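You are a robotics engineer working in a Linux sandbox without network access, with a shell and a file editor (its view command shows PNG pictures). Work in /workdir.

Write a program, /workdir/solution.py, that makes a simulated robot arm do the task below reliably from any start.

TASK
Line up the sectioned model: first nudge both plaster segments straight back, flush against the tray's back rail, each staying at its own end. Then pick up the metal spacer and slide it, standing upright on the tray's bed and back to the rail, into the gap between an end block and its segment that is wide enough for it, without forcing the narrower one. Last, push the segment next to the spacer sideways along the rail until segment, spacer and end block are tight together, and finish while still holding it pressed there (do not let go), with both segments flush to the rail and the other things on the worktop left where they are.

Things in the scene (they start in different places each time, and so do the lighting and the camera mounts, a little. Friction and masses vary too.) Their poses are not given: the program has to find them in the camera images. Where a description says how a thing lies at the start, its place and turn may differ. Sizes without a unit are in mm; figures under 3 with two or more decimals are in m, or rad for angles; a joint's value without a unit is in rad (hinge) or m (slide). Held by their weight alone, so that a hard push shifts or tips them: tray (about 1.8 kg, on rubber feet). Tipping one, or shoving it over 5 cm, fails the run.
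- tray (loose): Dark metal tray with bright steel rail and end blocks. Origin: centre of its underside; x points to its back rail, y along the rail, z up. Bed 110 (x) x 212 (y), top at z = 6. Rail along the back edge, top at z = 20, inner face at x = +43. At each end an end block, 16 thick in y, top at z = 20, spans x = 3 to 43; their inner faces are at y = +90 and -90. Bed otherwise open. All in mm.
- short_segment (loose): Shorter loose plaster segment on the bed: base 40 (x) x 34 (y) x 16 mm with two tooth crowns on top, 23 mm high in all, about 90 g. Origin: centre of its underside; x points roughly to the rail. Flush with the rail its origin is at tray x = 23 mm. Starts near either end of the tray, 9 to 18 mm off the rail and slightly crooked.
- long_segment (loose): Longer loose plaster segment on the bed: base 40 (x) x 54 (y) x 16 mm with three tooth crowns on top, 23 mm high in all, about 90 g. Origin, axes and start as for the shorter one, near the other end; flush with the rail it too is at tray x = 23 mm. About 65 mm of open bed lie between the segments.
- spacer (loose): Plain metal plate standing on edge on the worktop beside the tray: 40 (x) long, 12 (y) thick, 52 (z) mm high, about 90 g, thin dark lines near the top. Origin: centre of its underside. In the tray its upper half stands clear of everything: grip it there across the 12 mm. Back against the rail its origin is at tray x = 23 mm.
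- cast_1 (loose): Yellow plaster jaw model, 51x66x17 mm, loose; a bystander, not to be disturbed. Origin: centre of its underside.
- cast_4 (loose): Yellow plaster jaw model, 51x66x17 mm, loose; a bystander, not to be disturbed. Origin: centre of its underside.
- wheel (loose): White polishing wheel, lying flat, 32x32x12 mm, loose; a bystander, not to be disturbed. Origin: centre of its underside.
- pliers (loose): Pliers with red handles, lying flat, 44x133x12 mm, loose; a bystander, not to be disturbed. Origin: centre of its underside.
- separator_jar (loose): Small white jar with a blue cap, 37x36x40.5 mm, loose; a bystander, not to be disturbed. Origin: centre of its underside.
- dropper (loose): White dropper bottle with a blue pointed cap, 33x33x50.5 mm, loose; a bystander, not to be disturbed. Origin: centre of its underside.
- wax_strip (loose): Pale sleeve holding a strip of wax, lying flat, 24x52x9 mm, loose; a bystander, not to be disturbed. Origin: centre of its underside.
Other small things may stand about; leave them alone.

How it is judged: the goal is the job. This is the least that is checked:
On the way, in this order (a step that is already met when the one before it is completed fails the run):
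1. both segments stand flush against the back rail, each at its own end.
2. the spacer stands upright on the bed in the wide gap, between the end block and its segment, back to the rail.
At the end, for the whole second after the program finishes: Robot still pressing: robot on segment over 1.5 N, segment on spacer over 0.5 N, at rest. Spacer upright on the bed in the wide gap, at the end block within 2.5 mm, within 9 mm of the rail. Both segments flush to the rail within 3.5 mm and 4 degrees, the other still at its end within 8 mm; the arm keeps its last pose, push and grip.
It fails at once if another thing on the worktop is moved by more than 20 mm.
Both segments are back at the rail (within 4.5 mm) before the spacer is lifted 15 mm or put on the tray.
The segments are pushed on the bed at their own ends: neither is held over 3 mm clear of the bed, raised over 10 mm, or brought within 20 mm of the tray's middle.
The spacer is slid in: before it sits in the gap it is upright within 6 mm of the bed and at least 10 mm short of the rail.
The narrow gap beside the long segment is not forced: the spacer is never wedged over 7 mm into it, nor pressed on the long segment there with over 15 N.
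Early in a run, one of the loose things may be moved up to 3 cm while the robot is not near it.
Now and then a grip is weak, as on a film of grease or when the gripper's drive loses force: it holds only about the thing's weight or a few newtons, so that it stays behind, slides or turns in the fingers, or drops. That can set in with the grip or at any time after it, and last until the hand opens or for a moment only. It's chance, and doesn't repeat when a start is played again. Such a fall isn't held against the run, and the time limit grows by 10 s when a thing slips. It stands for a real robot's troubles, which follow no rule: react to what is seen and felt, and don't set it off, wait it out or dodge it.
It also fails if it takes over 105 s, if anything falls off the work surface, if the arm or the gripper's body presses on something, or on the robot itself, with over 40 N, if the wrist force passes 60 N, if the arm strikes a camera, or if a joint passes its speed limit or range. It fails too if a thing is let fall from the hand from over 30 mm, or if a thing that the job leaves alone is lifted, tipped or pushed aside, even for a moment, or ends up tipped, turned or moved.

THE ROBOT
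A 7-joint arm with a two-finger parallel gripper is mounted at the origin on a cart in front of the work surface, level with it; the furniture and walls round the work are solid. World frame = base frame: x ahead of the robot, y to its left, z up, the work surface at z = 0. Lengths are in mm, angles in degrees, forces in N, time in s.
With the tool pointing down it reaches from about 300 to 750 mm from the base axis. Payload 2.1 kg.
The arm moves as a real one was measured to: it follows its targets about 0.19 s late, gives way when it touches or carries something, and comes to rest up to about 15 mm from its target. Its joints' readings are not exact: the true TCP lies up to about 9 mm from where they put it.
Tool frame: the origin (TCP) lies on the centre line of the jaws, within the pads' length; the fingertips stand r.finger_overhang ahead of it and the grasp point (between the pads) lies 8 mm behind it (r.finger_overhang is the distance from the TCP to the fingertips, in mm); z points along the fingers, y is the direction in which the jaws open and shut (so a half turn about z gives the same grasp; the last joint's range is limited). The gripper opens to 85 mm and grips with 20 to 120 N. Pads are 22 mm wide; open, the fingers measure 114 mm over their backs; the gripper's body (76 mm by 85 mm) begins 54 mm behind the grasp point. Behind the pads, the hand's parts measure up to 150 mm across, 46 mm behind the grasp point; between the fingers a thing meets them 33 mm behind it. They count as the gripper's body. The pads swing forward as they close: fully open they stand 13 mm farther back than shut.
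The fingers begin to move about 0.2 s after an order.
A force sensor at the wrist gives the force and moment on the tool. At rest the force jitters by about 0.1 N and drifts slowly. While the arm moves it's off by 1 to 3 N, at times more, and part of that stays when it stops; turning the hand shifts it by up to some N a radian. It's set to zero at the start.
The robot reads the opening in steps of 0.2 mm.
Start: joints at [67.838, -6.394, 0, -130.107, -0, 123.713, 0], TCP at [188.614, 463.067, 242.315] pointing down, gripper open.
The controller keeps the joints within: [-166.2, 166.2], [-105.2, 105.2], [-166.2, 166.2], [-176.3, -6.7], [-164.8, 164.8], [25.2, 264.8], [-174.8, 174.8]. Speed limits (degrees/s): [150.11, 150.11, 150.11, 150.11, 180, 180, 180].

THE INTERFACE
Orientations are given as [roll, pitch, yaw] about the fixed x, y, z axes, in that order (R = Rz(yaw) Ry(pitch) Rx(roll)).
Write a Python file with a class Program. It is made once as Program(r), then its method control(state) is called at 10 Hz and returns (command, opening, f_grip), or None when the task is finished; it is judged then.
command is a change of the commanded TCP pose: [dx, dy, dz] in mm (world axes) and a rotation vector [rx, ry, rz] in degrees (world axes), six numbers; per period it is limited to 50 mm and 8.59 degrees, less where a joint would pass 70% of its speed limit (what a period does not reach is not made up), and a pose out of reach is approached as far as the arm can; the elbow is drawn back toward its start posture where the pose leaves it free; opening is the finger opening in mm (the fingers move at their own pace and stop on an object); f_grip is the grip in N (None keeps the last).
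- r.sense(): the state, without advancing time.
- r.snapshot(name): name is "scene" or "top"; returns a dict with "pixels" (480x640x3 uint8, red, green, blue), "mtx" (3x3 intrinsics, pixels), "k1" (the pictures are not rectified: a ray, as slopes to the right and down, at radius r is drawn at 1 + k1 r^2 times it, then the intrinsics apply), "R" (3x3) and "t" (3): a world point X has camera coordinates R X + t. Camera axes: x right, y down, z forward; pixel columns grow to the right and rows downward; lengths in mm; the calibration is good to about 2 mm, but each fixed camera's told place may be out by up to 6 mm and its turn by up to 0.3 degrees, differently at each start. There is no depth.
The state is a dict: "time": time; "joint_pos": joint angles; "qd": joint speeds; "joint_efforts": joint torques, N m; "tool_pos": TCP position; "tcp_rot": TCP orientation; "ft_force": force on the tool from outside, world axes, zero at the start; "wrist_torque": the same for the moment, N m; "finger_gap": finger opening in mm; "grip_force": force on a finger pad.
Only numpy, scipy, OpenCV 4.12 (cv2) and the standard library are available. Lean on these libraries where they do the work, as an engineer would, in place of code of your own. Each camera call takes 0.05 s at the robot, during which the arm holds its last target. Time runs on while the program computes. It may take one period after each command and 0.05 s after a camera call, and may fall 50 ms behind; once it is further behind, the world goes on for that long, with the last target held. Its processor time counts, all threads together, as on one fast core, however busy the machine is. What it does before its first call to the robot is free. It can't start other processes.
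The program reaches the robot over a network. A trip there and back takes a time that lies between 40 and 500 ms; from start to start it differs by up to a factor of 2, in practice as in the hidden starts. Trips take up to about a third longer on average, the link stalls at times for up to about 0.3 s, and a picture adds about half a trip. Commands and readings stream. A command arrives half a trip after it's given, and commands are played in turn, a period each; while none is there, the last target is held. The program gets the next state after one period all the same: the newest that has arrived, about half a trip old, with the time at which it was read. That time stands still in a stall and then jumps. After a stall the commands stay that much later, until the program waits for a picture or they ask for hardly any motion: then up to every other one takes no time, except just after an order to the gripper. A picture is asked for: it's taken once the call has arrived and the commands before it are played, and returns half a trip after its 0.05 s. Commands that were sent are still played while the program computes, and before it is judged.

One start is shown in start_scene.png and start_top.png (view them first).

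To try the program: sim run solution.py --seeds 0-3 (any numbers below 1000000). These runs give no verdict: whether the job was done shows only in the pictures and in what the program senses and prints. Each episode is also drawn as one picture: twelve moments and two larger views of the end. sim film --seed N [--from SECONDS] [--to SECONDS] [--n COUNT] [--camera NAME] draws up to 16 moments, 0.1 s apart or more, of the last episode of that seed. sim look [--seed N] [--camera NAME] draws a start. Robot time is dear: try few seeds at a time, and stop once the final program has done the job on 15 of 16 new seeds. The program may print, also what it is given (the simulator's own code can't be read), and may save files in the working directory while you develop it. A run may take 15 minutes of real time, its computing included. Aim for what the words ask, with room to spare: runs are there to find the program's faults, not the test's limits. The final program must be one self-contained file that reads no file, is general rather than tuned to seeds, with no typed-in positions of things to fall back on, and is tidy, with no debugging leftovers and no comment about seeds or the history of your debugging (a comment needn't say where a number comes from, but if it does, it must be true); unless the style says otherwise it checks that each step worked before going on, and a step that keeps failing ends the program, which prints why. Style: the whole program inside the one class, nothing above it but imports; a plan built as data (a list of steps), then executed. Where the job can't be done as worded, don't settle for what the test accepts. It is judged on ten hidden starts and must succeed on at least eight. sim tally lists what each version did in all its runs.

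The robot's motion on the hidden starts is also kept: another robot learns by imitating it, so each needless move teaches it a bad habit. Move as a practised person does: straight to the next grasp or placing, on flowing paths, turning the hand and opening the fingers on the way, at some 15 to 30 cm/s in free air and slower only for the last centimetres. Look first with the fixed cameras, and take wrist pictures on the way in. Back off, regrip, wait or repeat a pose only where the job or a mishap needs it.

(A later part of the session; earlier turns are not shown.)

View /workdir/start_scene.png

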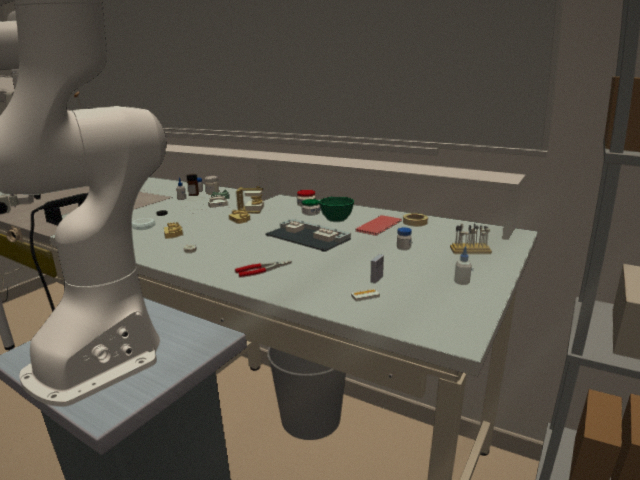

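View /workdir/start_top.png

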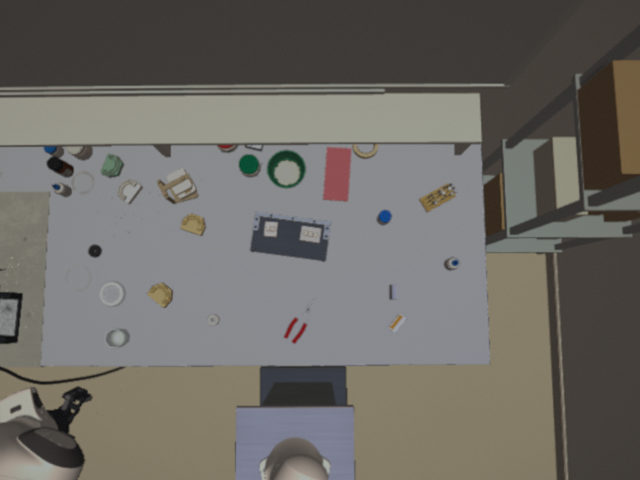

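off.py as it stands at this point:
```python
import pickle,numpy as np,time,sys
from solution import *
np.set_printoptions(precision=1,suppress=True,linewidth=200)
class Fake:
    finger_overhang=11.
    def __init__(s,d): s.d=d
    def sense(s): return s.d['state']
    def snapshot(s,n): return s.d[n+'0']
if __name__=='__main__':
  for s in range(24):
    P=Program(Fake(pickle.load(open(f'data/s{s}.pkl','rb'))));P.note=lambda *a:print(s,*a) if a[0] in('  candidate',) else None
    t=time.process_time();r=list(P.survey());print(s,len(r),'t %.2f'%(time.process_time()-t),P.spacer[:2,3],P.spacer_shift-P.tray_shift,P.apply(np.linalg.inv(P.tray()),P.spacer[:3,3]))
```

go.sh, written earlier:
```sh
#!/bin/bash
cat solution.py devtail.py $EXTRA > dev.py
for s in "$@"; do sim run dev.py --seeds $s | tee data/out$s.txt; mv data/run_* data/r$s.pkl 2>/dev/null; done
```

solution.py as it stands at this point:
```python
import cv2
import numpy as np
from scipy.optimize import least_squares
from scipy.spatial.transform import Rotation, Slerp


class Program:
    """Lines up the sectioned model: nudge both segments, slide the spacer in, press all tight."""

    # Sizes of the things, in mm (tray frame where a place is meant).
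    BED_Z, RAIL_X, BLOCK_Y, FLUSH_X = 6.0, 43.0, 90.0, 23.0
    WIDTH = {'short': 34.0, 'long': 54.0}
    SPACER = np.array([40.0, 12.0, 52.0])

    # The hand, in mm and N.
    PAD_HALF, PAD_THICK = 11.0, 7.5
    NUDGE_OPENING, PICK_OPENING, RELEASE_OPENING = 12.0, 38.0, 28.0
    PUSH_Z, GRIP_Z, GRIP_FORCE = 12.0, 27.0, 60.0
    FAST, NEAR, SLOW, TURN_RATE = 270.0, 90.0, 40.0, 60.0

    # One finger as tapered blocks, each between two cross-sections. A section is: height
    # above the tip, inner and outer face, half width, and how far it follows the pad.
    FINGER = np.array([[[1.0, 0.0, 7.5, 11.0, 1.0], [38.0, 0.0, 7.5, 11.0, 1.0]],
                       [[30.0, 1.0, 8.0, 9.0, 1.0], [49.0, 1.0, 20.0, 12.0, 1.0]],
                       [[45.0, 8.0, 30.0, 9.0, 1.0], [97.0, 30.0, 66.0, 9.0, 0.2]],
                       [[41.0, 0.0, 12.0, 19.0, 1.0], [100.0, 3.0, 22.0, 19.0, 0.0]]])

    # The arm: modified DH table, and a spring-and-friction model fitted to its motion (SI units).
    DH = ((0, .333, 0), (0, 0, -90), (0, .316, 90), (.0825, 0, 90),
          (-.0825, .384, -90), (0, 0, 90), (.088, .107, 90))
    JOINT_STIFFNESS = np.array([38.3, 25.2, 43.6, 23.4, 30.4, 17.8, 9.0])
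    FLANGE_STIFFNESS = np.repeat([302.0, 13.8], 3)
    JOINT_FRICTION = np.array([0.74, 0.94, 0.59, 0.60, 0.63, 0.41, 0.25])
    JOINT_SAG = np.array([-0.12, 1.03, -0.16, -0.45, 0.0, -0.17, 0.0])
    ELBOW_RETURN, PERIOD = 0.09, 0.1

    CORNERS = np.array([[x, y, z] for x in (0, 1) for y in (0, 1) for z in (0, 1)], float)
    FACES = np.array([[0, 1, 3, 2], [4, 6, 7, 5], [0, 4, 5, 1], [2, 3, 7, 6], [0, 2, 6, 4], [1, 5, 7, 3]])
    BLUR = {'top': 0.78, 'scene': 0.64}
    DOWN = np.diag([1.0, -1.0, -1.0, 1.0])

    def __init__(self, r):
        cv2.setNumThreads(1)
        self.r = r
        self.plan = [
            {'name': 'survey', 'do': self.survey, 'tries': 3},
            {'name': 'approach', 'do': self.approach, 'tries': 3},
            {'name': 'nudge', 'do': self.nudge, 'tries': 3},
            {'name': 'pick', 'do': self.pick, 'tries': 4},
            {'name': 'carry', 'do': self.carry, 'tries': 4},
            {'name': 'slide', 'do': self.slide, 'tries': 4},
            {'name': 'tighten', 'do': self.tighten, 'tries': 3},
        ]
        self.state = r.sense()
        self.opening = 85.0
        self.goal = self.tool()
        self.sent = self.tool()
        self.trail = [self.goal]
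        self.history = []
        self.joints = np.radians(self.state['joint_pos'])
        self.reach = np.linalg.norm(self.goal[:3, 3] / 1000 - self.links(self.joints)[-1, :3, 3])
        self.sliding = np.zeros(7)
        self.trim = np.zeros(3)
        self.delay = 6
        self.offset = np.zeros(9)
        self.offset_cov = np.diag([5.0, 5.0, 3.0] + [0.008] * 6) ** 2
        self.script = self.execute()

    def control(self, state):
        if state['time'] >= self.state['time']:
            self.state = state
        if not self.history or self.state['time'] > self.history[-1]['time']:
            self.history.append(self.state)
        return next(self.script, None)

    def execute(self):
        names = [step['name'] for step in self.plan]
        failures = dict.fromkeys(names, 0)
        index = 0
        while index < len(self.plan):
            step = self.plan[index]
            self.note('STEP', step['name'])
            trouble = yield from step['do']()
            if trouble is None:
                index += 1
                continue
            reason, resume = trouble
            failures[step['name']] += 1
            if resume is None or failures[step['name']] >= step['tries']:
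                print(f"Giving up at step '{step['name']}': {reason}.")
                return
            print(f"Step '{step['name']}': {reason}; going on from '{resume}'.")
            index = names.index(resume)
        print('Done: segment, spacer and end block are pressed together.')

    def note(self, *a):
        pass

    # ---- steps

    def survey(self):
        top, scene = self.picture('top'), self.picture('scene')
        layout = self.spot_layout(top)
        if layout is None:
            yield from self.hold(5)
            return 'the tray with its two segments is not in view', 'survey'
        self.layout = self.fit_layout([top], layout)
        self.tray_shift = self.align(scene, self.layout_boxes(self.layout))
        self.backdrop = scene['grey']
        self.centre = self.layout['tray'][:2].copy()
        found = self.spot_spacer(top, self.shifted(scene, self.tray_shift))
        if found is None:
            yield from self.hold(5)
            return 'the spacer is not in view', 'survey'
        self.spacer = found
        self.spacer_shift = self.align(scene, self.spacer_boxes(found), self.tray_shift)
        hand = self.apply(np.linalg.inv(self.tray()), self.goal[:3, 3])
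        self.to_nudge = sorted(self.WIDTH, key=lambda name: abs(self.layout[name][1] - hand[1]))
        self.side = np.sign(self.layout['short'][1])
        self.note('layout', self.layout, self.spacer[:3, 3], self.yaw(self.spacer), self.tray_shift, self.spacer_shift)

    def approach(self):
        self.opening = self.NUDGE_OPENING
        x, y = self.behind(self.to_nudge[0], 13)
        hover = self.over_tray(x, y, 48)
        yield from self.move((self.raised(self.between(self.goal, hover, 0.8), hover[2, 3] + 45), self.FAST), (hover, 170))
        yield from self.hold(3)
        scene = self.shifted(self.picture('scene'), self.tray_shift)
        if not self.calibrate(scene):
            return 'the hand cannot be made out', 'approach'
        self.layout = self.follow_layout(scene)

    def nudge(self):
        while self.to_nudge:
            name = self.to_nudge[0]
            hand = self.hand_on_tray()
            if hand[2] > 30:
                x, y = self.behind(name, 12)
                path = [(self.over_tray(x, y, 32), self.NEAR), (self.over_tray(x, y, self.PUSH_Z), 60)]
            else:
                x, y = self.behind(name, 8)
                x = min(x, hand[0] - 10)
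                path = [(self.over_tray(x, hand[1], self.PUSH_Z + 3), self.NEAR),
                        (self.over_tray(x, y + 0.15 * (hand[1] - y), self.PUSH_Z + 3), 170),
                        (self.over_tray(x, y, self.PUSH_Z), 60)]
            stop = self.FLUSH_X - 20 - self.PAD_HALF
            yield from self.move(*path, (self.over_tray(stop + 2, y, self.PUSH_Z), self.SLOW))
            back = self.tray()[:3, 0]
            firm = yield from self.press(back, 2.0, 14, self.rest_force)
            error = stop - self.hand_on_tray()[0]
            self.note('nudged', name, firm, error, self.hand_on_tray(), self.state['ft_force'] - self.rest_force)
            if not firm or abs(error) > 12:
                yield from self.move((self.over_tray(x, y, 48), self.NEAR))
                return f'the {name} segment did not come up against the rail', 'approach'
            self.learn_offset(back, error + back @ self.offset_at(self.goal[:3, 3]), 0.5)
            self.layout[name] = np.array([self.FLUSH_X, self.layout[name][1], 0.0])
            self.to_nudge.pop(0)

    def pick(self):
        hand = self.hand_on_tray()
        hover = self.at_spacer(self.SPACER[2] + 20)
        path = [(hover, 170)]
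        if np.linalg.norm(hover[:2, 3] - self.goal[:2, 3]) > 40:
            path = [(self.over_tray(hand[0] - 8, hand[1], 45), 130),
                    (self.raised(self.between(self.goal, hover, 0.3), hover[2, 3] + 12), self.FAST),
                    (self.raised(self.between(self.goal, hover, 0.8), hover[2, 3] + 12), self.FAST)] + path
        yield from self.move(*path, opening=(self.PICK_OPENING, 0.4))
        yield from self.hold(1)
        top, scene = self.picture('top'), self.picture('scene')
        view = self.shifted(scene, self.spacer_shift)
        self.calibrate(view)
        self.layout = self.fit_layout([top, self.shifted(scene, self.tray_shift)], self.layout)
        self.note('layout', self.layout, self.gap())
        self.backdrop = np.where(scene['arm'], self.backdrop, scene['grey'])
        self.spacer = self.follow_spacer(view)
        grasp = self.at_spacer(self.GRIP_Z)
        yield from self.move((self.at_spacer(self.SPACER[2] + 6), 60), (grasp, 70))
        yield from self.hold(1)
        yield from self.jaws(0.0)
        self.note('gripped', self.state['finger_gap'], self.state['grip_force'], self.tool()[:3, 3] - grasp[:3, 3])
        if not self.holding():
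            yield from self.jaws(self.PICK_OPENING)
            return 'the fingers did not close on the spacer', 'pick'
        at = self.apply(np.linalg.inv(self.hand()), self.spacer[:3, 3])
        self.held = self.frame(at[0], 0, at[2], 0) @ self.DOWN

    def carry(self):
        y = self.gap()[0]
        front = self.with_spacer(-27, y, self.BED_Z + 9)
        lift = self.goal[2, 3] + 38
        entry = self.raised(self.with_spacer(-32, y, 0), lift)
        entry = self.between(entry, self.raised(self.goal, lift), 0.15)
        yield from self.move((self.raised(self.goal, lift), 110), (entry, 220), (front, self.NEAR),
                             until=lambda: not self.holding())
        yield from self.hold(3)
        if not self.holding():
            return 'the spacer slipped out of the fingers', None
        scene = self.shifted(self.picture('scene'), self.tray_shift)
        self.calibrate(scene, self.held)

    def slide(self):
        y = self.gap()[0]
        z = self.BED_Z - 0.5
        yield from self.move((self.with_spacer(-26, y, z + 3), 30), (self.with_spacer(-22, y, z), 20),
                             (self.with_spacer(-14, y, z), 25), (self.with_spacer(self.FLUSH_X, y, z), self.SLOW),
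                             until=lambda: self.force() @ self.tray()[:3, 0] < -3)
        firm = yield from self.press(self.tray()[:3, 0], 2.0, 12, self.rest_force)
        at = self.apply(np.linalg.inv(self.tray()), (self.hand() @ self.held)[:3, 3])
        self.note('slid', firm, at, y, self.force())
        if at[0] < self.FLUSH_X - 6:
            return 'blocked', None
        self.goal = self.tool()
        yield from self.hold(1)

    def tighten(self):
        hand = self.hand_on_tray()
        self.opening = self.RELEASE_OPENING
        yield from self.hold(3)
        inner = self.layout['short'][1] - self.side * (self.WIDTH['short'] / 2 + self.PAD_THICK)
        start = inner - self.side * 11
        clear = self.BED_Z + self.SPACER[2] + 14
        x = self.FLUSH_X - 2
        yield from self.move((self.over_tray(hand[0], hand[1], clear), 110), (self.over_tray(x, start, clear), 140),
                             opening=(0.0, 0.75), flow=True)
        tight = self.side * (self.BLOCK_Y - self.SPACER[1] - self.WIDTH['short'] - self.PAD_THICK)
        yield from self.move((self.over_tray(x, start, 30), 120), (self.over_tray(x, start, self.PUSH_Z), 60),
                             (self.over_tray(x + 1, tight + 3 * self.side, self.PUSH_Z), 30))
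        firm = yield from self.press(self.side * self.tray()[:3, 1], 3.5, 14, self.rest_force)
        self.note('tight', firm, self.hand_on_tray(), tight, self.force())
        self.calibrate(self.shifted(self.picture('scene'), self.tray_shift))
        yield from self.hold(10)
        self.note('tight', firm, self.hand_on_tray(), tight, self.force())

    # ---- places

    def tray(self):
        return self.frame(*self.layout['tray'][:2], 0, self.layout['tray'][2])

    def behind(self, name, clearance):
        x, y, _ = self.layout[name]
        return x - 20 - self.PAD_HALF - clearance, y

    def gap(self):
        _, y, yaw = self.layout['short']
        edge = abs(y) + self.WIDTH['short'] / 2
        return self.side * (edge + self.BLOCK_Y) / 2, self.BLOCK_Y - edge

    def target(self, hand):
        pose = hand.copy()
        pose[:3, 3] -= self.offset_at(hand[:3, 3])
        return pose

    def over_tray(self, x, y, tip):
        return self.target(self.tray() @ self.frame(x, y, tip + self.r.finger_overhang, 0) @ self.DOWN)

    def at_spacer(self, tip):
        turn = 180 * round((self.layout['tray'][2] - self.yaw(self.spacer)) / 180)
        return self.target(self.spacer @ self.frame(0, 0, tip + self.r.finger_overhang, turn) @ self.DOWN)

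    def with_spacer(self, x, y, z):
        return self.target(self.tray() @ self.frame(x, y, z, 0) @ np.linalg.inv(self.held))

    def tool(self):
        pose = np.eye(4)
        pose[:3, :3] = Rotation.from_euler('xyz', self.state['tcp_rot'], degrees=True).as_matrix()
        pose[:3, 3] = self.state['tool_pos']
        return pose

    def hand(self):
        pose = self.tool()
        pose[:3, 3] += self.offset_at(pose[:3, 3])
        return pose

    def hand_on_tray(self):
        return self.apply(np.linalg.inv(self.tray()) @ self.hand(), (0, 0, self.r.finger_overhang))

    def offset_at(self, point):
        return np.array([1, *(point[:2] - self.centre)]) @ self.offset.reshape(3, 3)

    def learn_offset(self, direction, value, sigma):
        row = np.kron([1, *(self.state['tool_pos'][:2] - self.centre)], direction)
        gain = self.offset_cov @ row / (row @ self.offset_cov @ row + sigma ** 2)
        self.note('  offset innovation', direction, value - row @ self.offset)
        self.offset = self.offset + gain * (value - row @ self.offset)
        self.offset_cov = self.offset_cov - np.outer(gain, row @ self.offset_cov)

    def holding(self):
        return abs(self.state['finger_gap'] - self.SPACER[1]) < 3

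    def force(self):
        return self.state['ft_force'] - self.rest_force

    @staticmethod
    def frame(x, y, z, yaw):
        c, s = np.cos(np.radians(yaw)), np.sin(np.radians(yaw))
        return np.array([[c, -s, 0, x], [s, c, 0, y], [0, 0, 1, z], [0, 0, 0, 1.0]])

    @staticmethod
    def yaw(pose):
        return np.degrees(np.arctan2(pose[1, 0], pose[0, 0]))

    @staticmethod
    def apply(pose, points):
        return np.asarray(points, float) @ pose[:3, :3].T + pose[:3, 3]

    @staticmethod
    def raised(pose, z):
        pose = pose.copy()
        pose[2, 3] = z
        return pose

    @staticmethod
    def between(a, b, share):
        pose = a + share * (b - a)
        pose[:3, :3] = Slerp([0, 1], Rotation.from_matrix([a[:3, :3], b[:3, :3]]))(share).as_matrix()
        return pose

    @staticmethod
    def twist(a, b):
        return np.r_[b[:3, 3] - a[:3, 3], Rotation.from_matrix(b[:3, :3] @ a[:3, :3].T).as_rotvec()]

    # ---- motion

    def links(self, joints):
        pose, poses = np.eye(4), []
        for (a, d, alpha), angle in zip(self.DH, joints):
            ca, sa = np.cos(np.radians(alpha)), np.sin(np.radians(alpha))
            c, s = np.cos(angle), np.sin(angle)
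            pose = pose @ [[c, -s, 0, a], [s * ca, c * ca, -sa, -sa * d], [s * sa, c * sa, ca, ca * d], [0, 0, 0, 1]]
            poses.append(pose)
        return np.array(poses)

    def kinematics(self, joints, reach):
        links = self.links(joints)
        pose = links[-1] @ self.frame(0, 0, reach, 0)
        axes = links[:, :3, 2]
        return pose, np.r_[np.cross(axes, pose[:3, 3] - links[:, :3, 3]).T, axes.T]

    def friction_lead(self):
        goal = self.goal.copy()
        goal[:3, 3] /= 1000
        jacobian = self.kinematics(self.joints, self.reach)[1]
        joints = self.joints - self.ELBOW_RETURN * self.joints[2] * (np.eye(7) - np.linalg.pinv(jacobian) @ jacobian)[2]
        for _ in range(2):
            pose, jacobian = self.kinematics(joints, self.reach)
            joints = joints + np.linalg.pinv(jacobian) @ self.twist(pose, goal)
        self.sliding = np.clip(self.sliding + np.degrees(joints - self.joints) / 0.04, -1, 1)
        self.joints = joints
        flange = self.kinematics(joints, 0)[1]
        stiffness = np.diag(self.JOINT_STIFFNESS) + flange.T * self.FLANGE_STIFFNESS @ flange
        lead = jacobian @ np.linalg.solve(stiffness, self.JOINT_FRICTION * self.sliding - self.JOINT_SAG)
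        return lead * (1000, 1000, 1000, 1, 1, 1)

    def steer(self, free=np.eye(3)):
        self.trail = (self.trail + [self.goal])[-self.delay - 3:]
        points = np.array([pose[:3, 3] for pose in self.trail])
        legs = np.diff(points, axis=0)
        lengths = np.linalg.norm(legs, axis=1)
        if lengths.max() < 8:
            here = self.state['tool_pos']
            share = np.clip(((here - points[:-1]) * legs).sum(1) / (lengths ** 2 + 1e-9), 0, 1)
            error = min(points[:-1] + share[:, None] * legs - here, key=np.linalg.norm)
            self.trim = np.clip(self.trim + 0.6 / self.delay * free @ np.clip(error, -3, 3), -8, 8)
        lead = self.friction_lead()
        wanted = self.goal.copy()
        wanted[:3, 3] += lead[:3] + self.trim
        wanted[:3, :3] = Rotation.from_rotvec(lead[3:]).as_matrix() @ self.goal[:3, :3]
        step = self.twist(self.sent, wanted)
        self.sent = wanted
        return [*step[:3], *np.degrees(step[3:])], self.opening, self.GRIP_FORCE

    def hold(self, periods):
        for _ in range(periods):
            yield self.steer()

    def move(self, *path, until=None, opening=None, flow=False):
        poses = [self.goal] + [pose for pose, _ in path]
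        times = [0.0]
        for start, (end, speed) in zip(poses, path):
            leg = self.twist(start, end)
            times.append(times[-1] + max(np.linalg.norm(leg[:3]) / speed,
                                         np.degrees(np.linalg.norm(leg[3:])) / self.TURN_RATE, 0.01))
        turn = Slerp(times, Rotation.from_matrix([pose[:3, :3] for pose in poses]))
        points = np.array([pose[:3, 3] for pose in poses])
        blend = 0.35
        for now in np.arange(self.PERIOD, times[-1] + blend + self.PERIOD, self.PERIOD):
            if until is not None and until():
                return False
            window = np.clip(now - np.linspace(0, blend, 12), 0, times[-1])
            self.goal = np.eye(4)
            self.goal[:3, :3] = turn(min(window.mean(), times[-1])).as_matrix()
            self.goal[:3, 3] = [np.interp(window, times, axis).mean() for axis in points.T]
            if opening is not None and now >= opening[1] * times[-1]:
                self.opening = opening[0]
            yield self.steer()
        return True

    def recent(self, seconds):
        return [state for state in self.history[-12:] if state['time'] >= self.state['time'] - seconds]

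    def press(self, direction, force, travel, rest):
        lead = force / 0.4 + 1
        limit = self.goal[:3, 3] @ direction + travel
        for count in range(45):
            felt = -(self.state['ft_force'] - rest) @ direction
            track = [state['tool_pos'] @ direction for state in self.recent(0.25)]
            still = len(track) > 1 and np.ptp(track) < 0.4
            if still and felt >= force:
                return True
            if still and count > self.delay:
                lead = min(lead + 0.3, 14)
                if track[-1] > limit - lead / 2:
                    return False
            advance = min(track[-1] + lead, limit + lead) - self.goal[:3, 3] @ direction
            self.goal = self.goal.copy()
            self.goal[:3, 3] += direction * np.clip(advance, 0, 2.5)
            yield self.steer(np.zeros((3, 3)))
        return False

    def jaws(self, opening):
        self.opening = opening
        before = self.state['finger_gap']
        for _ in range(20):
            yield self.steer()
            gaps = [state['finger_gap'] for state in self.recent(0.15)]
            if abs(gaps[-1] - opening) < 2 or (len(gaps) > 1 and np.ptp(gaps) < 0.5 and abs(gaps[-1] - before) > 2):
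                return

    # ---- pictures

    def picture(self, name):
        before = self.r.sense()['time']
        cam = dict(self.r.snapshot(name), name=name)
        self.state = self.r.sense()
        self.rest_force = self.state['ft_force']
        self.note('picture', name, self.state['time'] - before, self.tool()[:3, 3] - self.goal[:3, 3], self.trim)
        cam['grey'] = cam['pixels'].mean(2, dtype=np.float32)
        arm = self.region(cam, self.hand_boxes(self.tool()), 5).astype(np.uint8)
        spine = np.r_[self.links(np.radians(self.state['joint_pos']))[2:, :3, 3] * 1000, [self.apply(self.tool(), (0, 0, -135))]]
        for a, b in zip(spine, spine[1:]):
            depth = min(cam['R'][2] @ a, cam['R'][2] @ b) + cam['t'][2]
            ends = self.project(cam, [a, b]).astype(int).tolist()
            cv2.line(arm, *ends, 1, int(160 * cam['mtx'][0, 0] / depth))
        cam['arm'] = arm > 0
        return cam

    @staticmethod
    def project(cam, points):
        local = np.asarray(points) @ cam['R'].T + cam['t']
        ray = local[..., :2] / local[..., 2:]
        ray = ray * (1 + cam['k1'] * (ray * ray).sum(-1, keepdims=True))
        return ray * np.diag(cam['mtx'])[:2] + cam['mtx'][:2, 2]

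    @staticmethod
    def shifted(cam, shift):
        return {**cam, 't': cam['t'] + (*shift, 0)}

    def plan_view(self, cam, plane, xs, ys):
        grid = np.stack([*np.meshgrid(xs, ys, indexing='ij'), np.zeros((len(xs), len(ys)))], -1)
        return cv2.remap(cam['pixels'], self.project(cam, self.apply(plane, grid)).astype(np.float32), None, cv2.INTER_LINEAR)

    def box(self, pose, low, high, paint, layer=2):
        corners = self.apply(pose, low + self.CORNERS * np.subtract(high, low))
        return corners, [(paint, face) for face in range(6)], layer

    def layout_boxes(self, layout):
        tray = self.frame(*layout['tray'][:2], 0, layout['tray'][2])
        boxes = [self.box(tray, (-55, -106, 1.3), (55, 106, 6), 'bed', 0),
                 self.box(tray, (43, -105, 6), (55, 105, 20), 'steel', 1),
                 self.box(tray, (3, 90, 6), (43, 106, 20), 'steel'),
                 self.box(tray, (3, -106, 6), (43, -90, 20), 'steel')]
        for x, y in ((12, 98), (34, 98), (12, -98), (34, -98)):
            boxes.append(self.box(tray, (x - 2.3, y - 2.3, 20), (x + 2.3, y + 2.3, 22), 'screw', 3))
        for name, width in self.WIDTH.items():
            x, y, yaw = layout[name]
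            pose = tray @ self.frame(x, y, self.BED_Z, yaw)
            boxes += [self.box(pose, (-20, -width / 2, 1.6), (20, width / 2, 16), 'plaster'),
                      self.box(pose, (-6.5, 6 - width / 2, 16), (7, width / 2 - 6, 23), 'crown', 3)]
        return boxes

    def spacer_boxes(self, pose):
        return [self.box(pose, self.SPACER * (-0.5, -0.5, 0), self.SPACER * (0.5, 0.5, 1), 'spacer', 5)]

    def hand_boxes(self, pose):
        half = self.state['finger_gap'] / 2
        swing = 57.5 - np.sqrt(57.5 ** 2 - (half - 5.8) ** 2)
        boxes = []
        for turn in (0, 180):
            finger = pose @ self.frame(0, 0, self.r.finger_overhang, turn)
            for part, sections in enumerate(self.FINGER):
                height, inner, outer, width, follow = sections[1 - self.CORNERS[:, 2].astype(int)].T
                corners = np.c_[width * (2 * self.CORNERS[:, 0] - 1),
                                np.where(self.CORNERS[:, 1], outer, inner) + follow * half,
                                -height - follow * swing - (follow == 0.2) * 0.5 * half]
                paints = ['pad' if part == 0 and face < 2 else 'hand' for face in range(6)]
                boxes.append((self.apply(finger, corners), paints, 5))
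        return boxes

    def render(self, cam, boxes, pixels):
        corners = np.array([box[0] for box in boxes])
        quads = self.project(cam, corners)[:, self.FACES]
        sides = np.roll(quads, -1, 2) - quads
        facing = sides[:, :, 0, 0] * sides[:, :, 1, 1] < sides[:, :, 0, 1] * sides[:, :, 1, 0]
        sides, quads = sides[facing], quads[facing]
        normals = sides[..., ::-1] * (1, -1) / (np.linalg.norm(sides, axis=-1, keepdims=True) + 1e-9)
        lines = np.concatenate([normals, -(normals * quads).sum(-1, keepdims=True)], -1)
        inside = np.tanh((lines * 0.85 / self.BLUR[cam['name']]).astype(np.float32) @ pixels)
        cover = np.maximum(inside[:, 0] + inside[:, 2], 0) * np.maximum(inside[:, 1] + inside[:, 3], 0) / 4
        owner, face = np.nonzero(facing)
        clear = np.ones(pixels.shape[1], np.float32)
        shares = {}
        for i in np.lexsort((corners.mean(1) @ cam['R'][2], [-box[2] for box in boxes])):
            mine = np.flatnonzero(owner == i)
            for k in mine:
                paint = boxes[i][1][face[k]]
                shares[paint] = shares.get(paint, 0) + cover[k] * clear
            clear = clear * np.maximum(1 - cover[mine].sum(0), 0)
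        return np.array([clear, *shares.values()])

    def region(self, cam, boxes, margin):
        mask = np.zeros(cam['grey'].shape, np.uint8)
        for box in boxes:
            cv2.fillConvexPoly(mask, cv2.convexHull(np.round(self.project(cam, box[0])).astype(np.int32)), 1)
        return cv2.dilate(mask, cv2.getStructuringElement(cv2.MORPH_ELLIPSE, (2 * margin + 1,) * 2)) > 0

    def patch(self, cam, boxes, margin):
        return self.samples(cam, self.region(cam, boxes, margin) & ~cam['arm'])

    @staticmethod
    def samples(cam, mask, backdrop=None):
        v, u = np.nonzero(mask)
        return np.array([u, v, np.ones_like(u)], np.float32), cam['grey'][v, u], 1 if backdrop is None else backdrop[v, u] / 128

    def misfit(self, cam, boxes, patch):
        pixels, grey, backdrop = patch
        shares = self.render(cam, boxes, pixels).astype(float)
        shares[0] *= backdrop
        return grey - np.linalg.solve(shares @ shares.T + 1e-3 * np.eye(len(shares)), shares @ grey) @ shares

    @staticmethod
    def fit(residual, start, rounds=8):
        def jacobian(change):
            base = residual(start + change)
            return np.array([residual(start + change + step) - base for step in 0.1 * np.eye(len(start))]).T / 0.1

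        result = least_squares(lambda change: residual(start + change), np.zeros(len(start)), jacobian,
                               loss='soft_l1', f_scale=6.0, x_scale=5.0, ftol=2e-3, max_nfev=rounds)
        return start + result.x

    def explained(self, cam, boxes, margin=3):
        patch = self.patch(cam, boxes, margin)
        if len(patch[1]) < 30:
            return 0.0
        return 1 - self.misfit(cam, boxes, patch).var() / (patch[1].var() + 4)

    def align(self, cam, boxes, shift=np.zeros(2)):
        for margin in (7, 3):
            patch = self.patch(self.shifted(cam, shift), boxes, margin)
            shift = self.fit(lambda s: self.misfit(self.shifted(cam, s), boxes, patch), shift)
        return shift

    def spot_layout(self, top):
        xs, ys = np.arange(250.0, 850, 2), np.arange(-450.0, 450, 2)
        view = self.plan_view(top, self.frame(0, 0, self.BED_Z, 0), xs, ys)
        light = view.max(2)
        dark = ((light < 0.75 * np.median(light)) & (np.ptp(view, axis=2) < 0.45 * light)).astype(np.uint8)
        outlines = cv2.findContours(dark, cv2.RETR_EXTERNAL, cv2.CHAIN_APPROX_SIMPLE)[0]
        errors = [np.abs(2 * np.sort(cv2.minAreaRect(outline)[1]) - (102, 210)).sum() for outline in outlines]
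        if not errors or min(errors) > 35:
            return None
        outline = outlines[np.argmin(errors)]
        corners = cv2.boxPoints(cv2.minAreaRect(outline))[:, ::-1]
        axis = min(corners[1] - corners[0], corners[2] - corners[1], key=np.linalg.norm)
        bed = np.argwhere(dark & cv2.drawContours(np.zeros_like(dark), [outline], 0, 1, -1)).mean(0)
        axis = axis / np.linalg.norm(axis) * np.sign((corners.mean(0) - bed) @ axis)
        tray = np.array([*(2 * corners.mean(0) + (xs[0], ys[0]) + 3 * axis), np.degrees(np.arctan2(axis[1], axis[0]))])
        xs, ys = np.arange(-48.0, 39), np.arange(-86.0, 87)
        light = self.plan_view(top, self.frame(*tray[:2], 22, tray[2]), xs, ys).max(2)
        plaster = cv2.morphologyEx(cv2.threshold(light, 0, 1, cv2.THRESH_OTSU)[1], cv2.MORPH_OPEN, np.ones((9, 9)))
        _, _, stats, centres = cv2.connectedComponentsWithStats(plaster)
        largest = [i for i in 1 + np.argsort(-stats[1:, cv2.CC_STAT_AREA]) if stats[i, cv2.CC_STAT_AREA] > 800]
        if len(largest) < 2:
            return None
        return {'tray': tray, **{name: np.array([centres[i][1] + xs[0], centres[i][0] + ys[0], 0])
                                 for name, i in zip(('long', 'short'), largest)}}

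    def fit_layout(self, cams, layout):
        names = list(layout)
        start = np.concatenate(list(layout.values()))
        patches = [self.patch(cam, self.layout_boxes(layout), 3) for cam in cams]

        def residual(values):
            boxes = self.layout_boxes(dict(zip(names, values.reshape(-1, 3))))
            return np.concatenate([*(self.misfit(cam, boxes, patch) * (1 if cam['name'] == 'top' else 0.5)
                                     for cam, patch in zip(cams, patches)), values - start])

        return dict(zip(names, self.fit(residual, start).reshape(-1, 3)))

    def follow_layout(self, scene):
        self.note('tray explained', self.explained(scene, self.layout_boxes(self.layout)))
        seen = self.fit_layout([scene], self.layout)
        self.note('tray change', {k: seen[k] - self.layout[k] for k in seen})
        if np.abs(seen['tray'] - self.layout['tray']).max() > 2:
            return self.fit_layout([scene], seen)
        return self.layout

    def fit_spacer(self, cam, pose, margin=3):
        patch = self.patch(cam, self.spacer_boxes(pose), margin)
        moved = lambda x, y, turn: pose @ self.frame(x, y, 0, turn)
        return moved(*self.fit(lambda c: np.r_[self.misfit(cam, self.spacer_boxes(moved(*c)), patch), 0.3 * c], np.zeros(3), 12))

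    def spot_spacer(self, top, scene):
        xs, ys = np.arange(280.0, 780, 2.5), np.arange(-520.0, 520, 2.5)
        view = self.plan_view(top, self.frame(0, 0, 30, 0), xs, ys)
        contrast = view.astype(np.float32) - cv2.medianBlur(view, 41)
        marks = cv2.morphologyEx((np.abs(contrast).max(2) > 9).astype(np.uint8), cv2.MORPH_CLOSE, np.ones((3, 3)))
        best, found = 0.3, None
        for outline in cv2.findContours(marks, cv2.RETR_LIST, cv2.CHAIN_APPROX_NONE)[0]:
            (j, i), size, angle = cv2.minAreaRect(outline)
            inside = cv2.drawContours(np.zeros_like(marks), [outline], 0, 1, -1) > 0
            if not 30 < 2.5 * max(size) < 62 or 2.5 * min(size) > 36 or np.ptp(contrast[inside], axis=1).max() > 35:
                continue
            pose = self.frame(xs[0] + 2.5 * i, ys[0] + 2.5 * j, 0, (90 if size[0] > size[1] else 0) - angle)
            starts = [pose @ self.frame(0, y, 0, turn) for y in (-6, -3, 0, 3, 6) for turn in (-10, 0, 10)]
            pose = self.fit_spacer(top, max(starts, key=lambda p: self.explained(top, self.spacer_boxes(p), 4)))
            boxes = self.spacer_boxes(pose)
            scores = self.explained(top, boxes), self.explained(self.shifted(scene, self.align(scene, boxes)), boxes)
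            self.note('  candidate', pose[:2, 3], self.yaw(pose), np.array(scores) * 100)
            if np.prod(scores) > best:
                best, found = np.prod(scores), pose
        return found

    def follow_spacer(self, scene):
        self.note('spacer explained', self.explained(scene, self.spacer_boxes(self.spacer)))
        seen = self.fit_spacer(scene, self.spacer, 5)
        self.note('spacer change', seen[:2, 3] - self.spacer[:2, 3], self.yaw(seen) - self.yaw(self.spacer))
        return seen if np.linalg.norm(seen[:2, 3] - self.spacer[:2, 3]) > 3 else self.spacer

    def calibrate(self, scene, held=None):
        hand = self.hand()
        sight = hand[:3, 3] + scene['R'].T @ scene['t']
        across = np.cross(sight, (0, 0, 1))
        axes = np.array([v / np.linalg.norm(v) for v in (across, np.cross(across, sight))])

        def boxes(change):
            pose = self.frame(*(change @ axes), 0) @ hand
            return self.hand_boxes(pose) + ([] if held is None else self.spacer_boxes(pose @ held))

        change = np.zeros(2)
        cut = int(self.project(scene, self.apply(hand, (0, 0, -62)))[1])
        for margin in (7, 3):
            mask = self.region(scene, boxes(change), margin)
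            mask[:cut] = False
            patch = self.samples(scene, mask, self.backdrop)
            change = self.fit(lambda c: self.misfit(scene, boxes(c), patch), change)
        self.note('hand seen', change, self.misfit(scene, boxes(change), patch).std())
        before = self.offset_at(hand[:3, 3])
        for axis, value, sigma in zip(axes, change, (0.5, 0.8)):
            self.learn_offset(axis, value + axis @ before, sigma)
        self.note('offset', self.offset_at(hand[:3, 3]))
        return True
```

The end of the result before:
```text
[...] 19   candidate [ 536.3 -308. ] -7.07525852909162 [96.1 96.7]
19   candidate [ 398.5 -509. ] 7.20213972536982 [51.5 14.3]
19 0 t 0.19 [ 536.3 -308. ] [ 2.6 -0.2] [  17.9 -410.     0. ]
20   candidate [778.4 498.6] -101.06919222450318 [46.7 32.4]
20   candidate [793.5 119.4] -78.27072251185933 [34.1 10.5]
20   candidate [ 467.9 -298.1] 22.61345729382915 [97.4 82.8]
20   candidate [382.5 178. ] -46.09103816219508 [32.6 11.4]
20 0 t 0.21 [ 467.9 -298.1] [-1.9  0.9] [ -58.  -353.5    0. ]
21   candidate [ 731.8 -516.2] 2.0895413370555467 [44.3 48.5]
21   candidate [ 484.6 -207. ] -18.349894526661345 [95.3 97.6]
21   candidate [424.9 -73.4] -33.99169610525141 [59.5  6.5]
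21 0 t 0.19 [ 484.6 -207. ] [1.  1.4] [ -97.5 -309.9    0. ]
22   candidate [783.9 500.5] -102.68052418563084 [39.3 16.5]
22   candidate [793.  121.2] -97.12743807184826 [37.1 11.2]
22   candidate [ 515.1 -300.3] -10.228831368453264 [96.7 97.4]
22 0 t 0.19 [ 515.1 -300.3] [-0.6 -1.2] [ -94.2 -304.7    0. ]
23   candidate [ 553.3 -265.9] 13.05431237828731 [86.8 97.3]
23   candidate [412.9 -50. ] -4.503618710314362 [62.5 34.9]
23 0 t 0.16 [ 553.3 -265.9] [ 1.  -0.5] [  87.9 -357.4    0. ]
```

```bash
cd /workdir; ./go.sh 0
```

```text
seed 0: ran (30.51 s, 0.72 s of it while the program computed)
  peaks (forces smoothed over 0.04 s; joint_speed as a share of its limit): {'wrist_N': 19.29, 'joint_speed': 0.41}
  printed:
    0.0 STEP survey
    0.3 picture top 0.33 [ 0.  0. -0.] [0. 0. 0.]
    0.8 picture scene 0.46 [ 0.  0. -0.] [0. 0. 0.]
    0.8 layout {'tray': '[561.1   9.3 -14. ]', 'long': '[12.2 56.2 -3.5]', 'short': '[  9.8 -54.2   1.9]'} [ 463.2 -211.6    0. ] 17.90 [ 1.6 -0.3] [ 2.5 -0.1]
    0.8 STEP approach
    4.6 picture scene 0.46 [-0.5  0.5  0.6] [-0. -0.  0.]
    4.6 hand seen [-2.2  3.2] 14.79
    4.6 offset [0.4 3.  2.5]
    4.6 tray explained 0.98
    4.6 tray change {'tray': '[-0.2  0.  -0.4]', 'long': '[ 0.2  0.9 -1.6]', 'short': '[ 0.5 -0.  -0.1]'}
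    4.6 STEP nudge
    6.6 nudged long True 0.27 [-8.3 55.8 13. ] [-2.6 -0.1  1.6]
    9.1 nudged short True 0.92 [ -8.9 -53.5  13.3] [-2.6  0.2  2. ]
    9.1 STEP pick
    11.2 picture top 0.50 [ 0.2 -0.8 -1.3] [ 0.6 -0.6 -1.1]
    11.7 picture scene 0.47 [ 0.3 -0.8 -1.2] [ 0.6 -0.6 -1.1]
    11.7 hand seen [-1.7  0.1] 33.28
    11.7 offset [2.3 4.7 1.9]
    11.7 layout {'tray': '[561.1   9.3 -14.1]', 'long': '[23.1 56.6 -0.3]', 'short': '[ 23.  -54.9  -0.8]'} ['-80.95', '18.10']
    11.7 spacer explained 0.14
    11.7 spacer change [-13.8   2.1] -20.10
    13.9 gripped 0.00 10.34 [ 6.7 -6.3 24.7]
    Step 'pick': the fingers did not close on the spacer; going on from 'pick'.
    14.8 STEP pick
    16.0 picture top 0.48 [1.1 0.1 2.8] [-4.1  0.9 -3.2]
    16.5 picture scene 0.45 [0.2 0.5 2.2] [-4.1  0.9 -3.2]
    16.5 hand seen [0.8 1.1] 25.95
    16.5 offset [2.5 4.4 2.4]
    16.5 layout {'tray': '[561.1   9.3 -14.1]', 'long': '[23.1 56.6 -0.4]', 'short': '[ 23.  -54.9  -0.8]'} ['-80.95', '18.11']
    16.5 spacer explained 0.06
    16.5 spacer change [-16.3 -10.3] 1.96
    18.6 gripped 0.00 0.00 [-0.2 -0.8 -2.7]
    Step 'pick': the fingers did not close on the spacer; going on from 'pick'.
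    19.4 STEP pick
    20.7 picture top 0.48 [ 3.7 -0.8  6. ] [-1.4  0.1 -0.1]
    21.2 picture scene 0.47 [ 2.9 -0.4  5.4] [-1.4  0.1 -0.1]
    21.2 hand seen [ 0.  -0.1] 28.29
    21.2 offset [2.6 4.4 2.4]
    21.2 layout {'tray': '[561.1   9.3 -14.1]', 'long': '[23.1 56.7 -0.4]', 'short': '[ 23.  -54.9  -0.8]'} ['-80.95', '18.11']
    21.2 spacer explained 0.12
    21.2 spacer change [-0.4 -0.4] 0.10
    23.3 gripped 0.00 0.00 [ 0.4 -0.1 -0. ]
    Step 'pick': the fingers did not close on the spacer; going on from 'pick'.
    24.1 STEP pick
    25.4 picture top 0.53 [ 3.6 -0.7  5.4] [-1.5 -0.8 -0.7]
    25.9 picture scene 0.46 [ 3.2 -0.4  5.1] [-1.5 -0.8 -0.7]
    25.9 hand seen [-0.1 -0.1] 28.41
    25.9 offset [2.6 4.4 2.4]
    25.9 layout {'tray': '[561.1   9.3 -14.1]', 'long': '[23.1 56.6 -0.4]', 'short': '[ 23.  -54.9  -0.8]'} ['-80.94', '18.12']
    25.9 spacer explained 0.12
    25.9 spacer change [-0.4 -0.5] -0.25
    28.0 gripped 0.62 0.00 [-0.4 -0.6 -0.2]
    Giving up at step 'pick': the fingers did not close on the spacer.
seed 0 drawn, picture: /workdir/pics/film_28_0.png
1 run
```

```bash
cd /workdir; cat > pv.py <<'E'
import pickle,sys,cv2,numpy as np
log,pics,notes=pickle.load(open(f'data/r{sys.argv[1]}.pkl','rb'))
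im=[cv2.resize(np.clip(c['pixels'][170:330,230:450,::-1]*1.5,0,255).astype(np.uint8),None,fx=3,fy=3,interpolation=cv2.INTER_CUBIC) for n,c,*_ in pics[int(sys.argv[2]):int(sys.argv[3])]]
while len(im)%3:im.append(im[0]*0)
cv2.imwrite('z.png',cv2.vconcat([cv2.hconcat(im[i:i+3]) for i in range(0,len(im),3)]))
E
python3 pv.py 0 0 6
```

View /workdir/z.png

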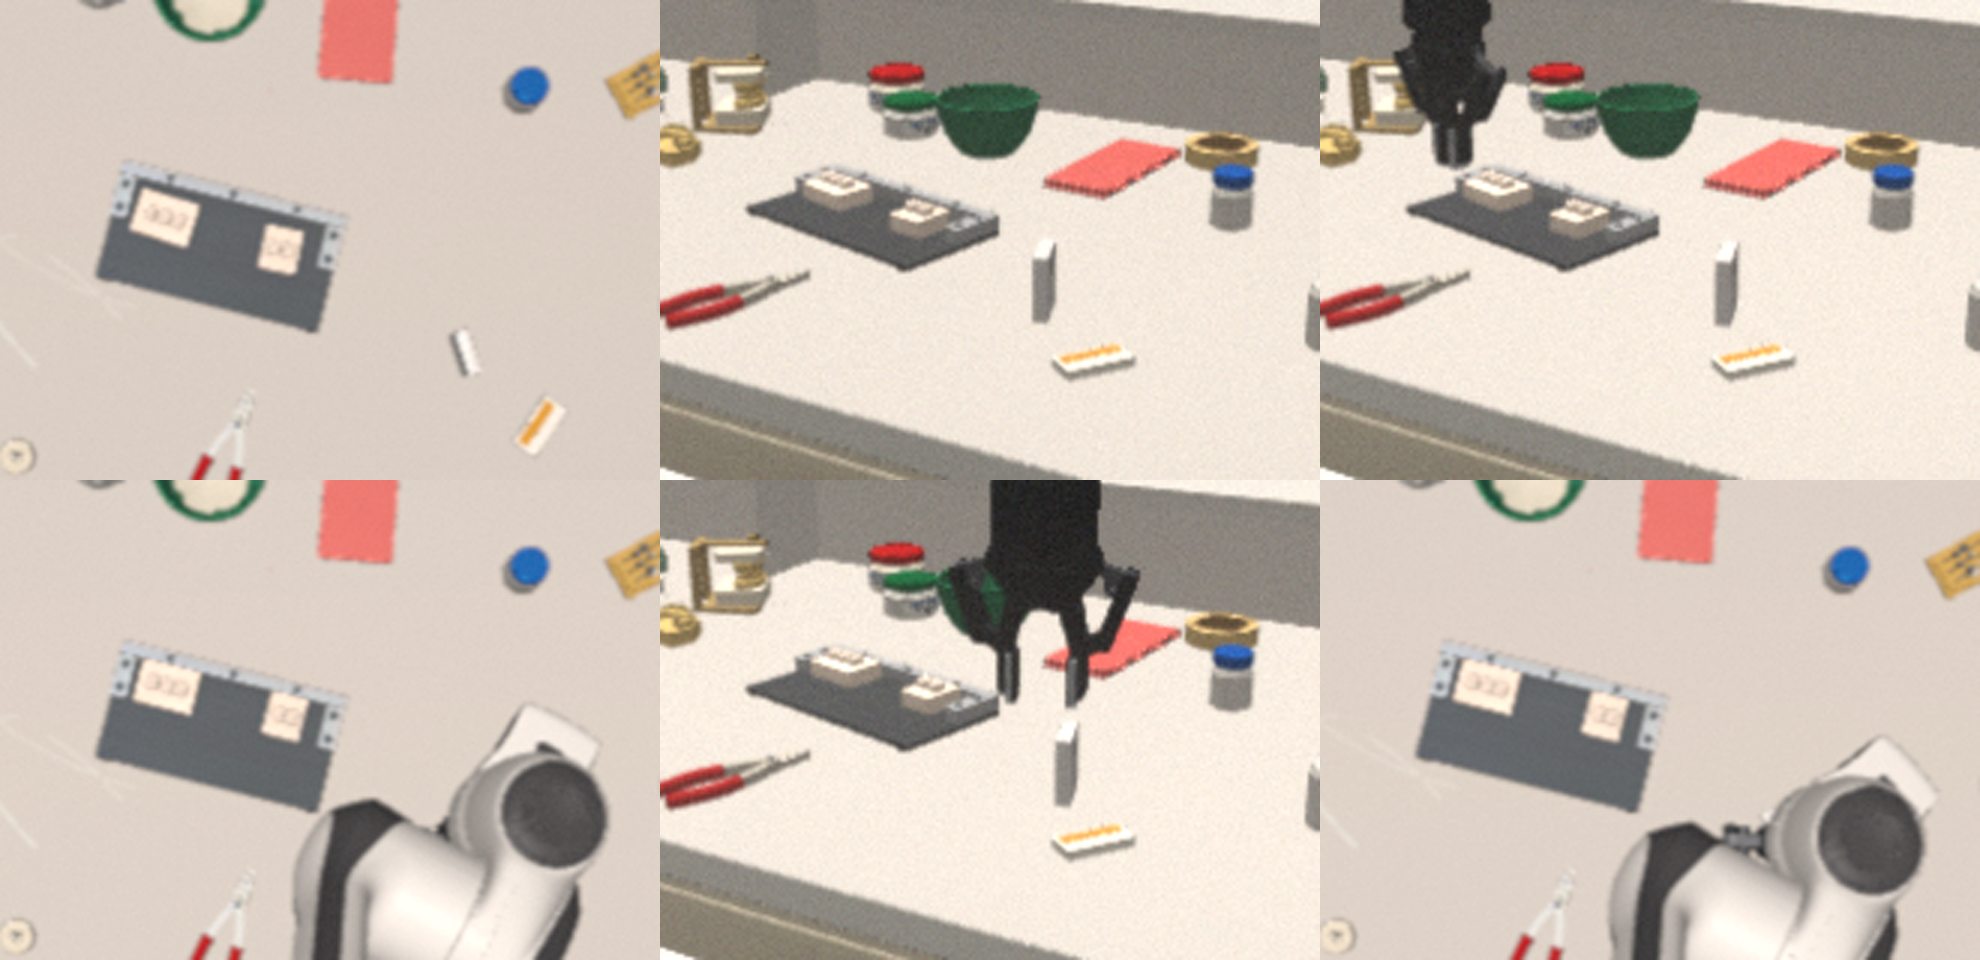

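```bash
cd /workdir; python3 - <<'E'
s=open('solution.py').read()
a=s.index("    FINGER = ");b=s.index("    # The arm: mod")
s=s[:a]+'''    FINGER = np.array([[[1.0, 0.0, 7.0, 11.0, 1.0], [38.0, 0.0, 7.0, 11.0, 1.0]],
                       [[20.0, 2.0, 7.5, 8.0, 1.0], [48.0, 2.0, 12.0, 12.0, 1.0]],
                       [[41.0, 4.0, 15.0, 8.0, 1.0], [53.0, 18.0, 31.0, 8.0, 1.0]],
                       [[47.0, 20.0, 29.0, 9.0, 1.0], [95.0, 52.0, 63.0, 9.0, 0.25]],
                       [[41.0, 2.0, 11.0, 19.0, 1.0], [100.0, 8.0, 20.0, 19.0, 0.0]]])

'''+s[b:]
s=s.replace("-height - follow * swing - (follow == 0.2) * 0.5 * half]","-height - follow * swing - 3 * follow * (1 - follow) * half]")
open('solution.py','w').write(s)
E
cat > handfit.py <<'E'
import pickle,sys,glob,numpy as np,cv2
from off import *
from scipy.optimize import least_squares
from multiprocessing import Pool
def rebuild(pics,i):
    n,c,st,k,keep=pics[i]
    P=Program(Fake({'state':st,n+'0':c}));P.__dict__.update(keep);return P,P.picture(n)
def items(seeds):
    out=[]
    for s in seeds:
        log,pics,notes=pickle.load(open(f'data/r{s}.pkl','rb'));bd=None;seen=set()
        for i,(n,c,st,k,keep) in enumerate(pics):
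            if n!='scene':continue
            P,cam=rebuild(pics,i)
            if bd is None: bd=cam['grey'];continue
            tag=log[k-1][0] if k>=len(log) else log[k][0]
            if (tag,)not in seen: out.append((s,tag,P,P.shifted(cam,P.tray_shift),bd))
            seen.add((tag,))
            bd=np.where(cam['arm'],bd,cam['grey'])
    return out
def setup(it):
    s,tag,P,cam,bd=it
    hand=P.hand();sight=hand[:3,3]+cam['R'].T@cam['t'];ac=np.cross(sight,(0,0,1));ax=np.array([v/np.linalg.norm(v) for v in(ac,np.cross(ac,sight))])
    held=P.held if P.holding() and hasattr(P,'held') and tag!='approach' else None
    def boxes(c):
        pose=P.frame(*(c@ax),0)@hand
        return P.hand_boxes(pose)+([] if held is None else P.spacer_boxes(pose@held))
    c=np.zeros(2);cut=int(P.project(cam,P.apply(hand,(0,0,-62)))[1])
    for m in(7,3):
        mask=P.region(cam,boxes(c),m);mask[:cut]=False;patch=P.samples(cam,mask,bd);c=P.fit(lambda c:P.misfit(cam,boxes(c),patch),c)
    return P,cam,boxes,patch,c
F0=Program.FINGER.copy()
IT=items(sys.argv[1:]);IT=[i for i in IT if i[1] in('approach','nudge','pick')]
F=F0.copy();free=np.ones(F.shape,bool);free[:,:,4]=False;free[3,1,4]=True;free[0,:,1]=False
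for it in range(4):
    Program.FINGER=F;S=[setup(i) for i in IT];nf=free.sum()
    def res(x):
        G=F0.copy();G[free]=x[:nf];Program.FINGER=G
        return np.r_[np.concatenate([P.misfit(cam,b(c+x[nf:nf+2]),pa) for P,cam,b,pa,c in S]),((G-F0)*[1,1,1,1,20])[free]*6,(G[0,0,0]-F0[0,0,0])*300]
    x=Program.fit(res,np.r_[F[free],0,0],12);F=F0.copy();F[free]=x[:nf];print(res(x).std(),x[nf:])
print(np.round(F,2).tolist());Program.FINGER=F;rows=[]
for P,cam,b,pa,c in [setup(i) for i in IT][:12]:
    r=P.misfit(cam,b(c),pa);u,v=pa[0][:2].astype(int);o=[];print(c,r.std())
    for val in(pa[1]*1.4,(pa[1]-r)*1.4,128+2*r):
        im=np.zeros((480,640),np.uint8);im[v,u]=np.clip(val,0,255);o.append(cv2.resize(im[v.min():v.min()+44,u.min():u.min()+62],None,fx=5,fy=5,interpolation=0))
    rows.append(cv2.hconcat(o))
if len(rows)%2:rows.append(rows[0]*0)
cv2.imwrite('z.png',cv2.vconcat([cv2.hconcat(rows[i:i+2]) for i in range(0,len(rows),2)]))
E
python3 - <<'E'
import pickle,numpy as np
log,pics,tray,segs=pickle.load(open('/workdir/data/exp1.pkl','rb'))
k=dict(offset=np.zeros(9),centre=tray[:2],tray_shift=np.array([1.6,-.3]))
for j,(name,i) in enumerate((('a',7),('b',9))):
    pickle.dump(([('pick',)]*3,[('scene',pics[1][0],pics[1][1],0,k),('scene',pics[i][0],pics[i][1],1,k)],[]),open(f'/workdir/data/r{name}.pkl','wb'))
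E
export OMP_NUM_THREADS=1 OPENBLAS_NUM_THREADS=1; python3 handfit.py 0 a b
```

View /workdir/z.png

```text
11.559674020950423 [-0.6  1.1]
9.553179355712821 [ 0.  -0.3]
9.48400761770149 [-0.   0.1]
9.488109839377671 [-0.  0.]
[[[1.0, 0.0, 7.21, 10.59, 1.0], [38.63, 0.0, 10.51, 10.05, 1.0]], [[6.8, 10.03, 13.7, -3.06, 1.0], [52.09, -1.17, 14.55, -1.71, 1.0]], [[39.94, 3.88, 15.76, 6.41, 1.0], [52.89, 15.26, 30.81, 4.78, 1.0]], [[45.46, 18.42, 31.11, 10.9, 1.0], [86.42, 51.85, 64.91, 11.05, 0.13]], [[40.25, 4.6, 14.08, 11.62, 1.0], [99.23, 5.88, 22.53, 21.94, 0.0]]]
[-2.7  3.2] 8.452776247966977
[-1.1  0.1] 12.38294071323638
[-2.6  3.8] 6.656129902746854
[-2.3  3.7] 7.261402488137665
```

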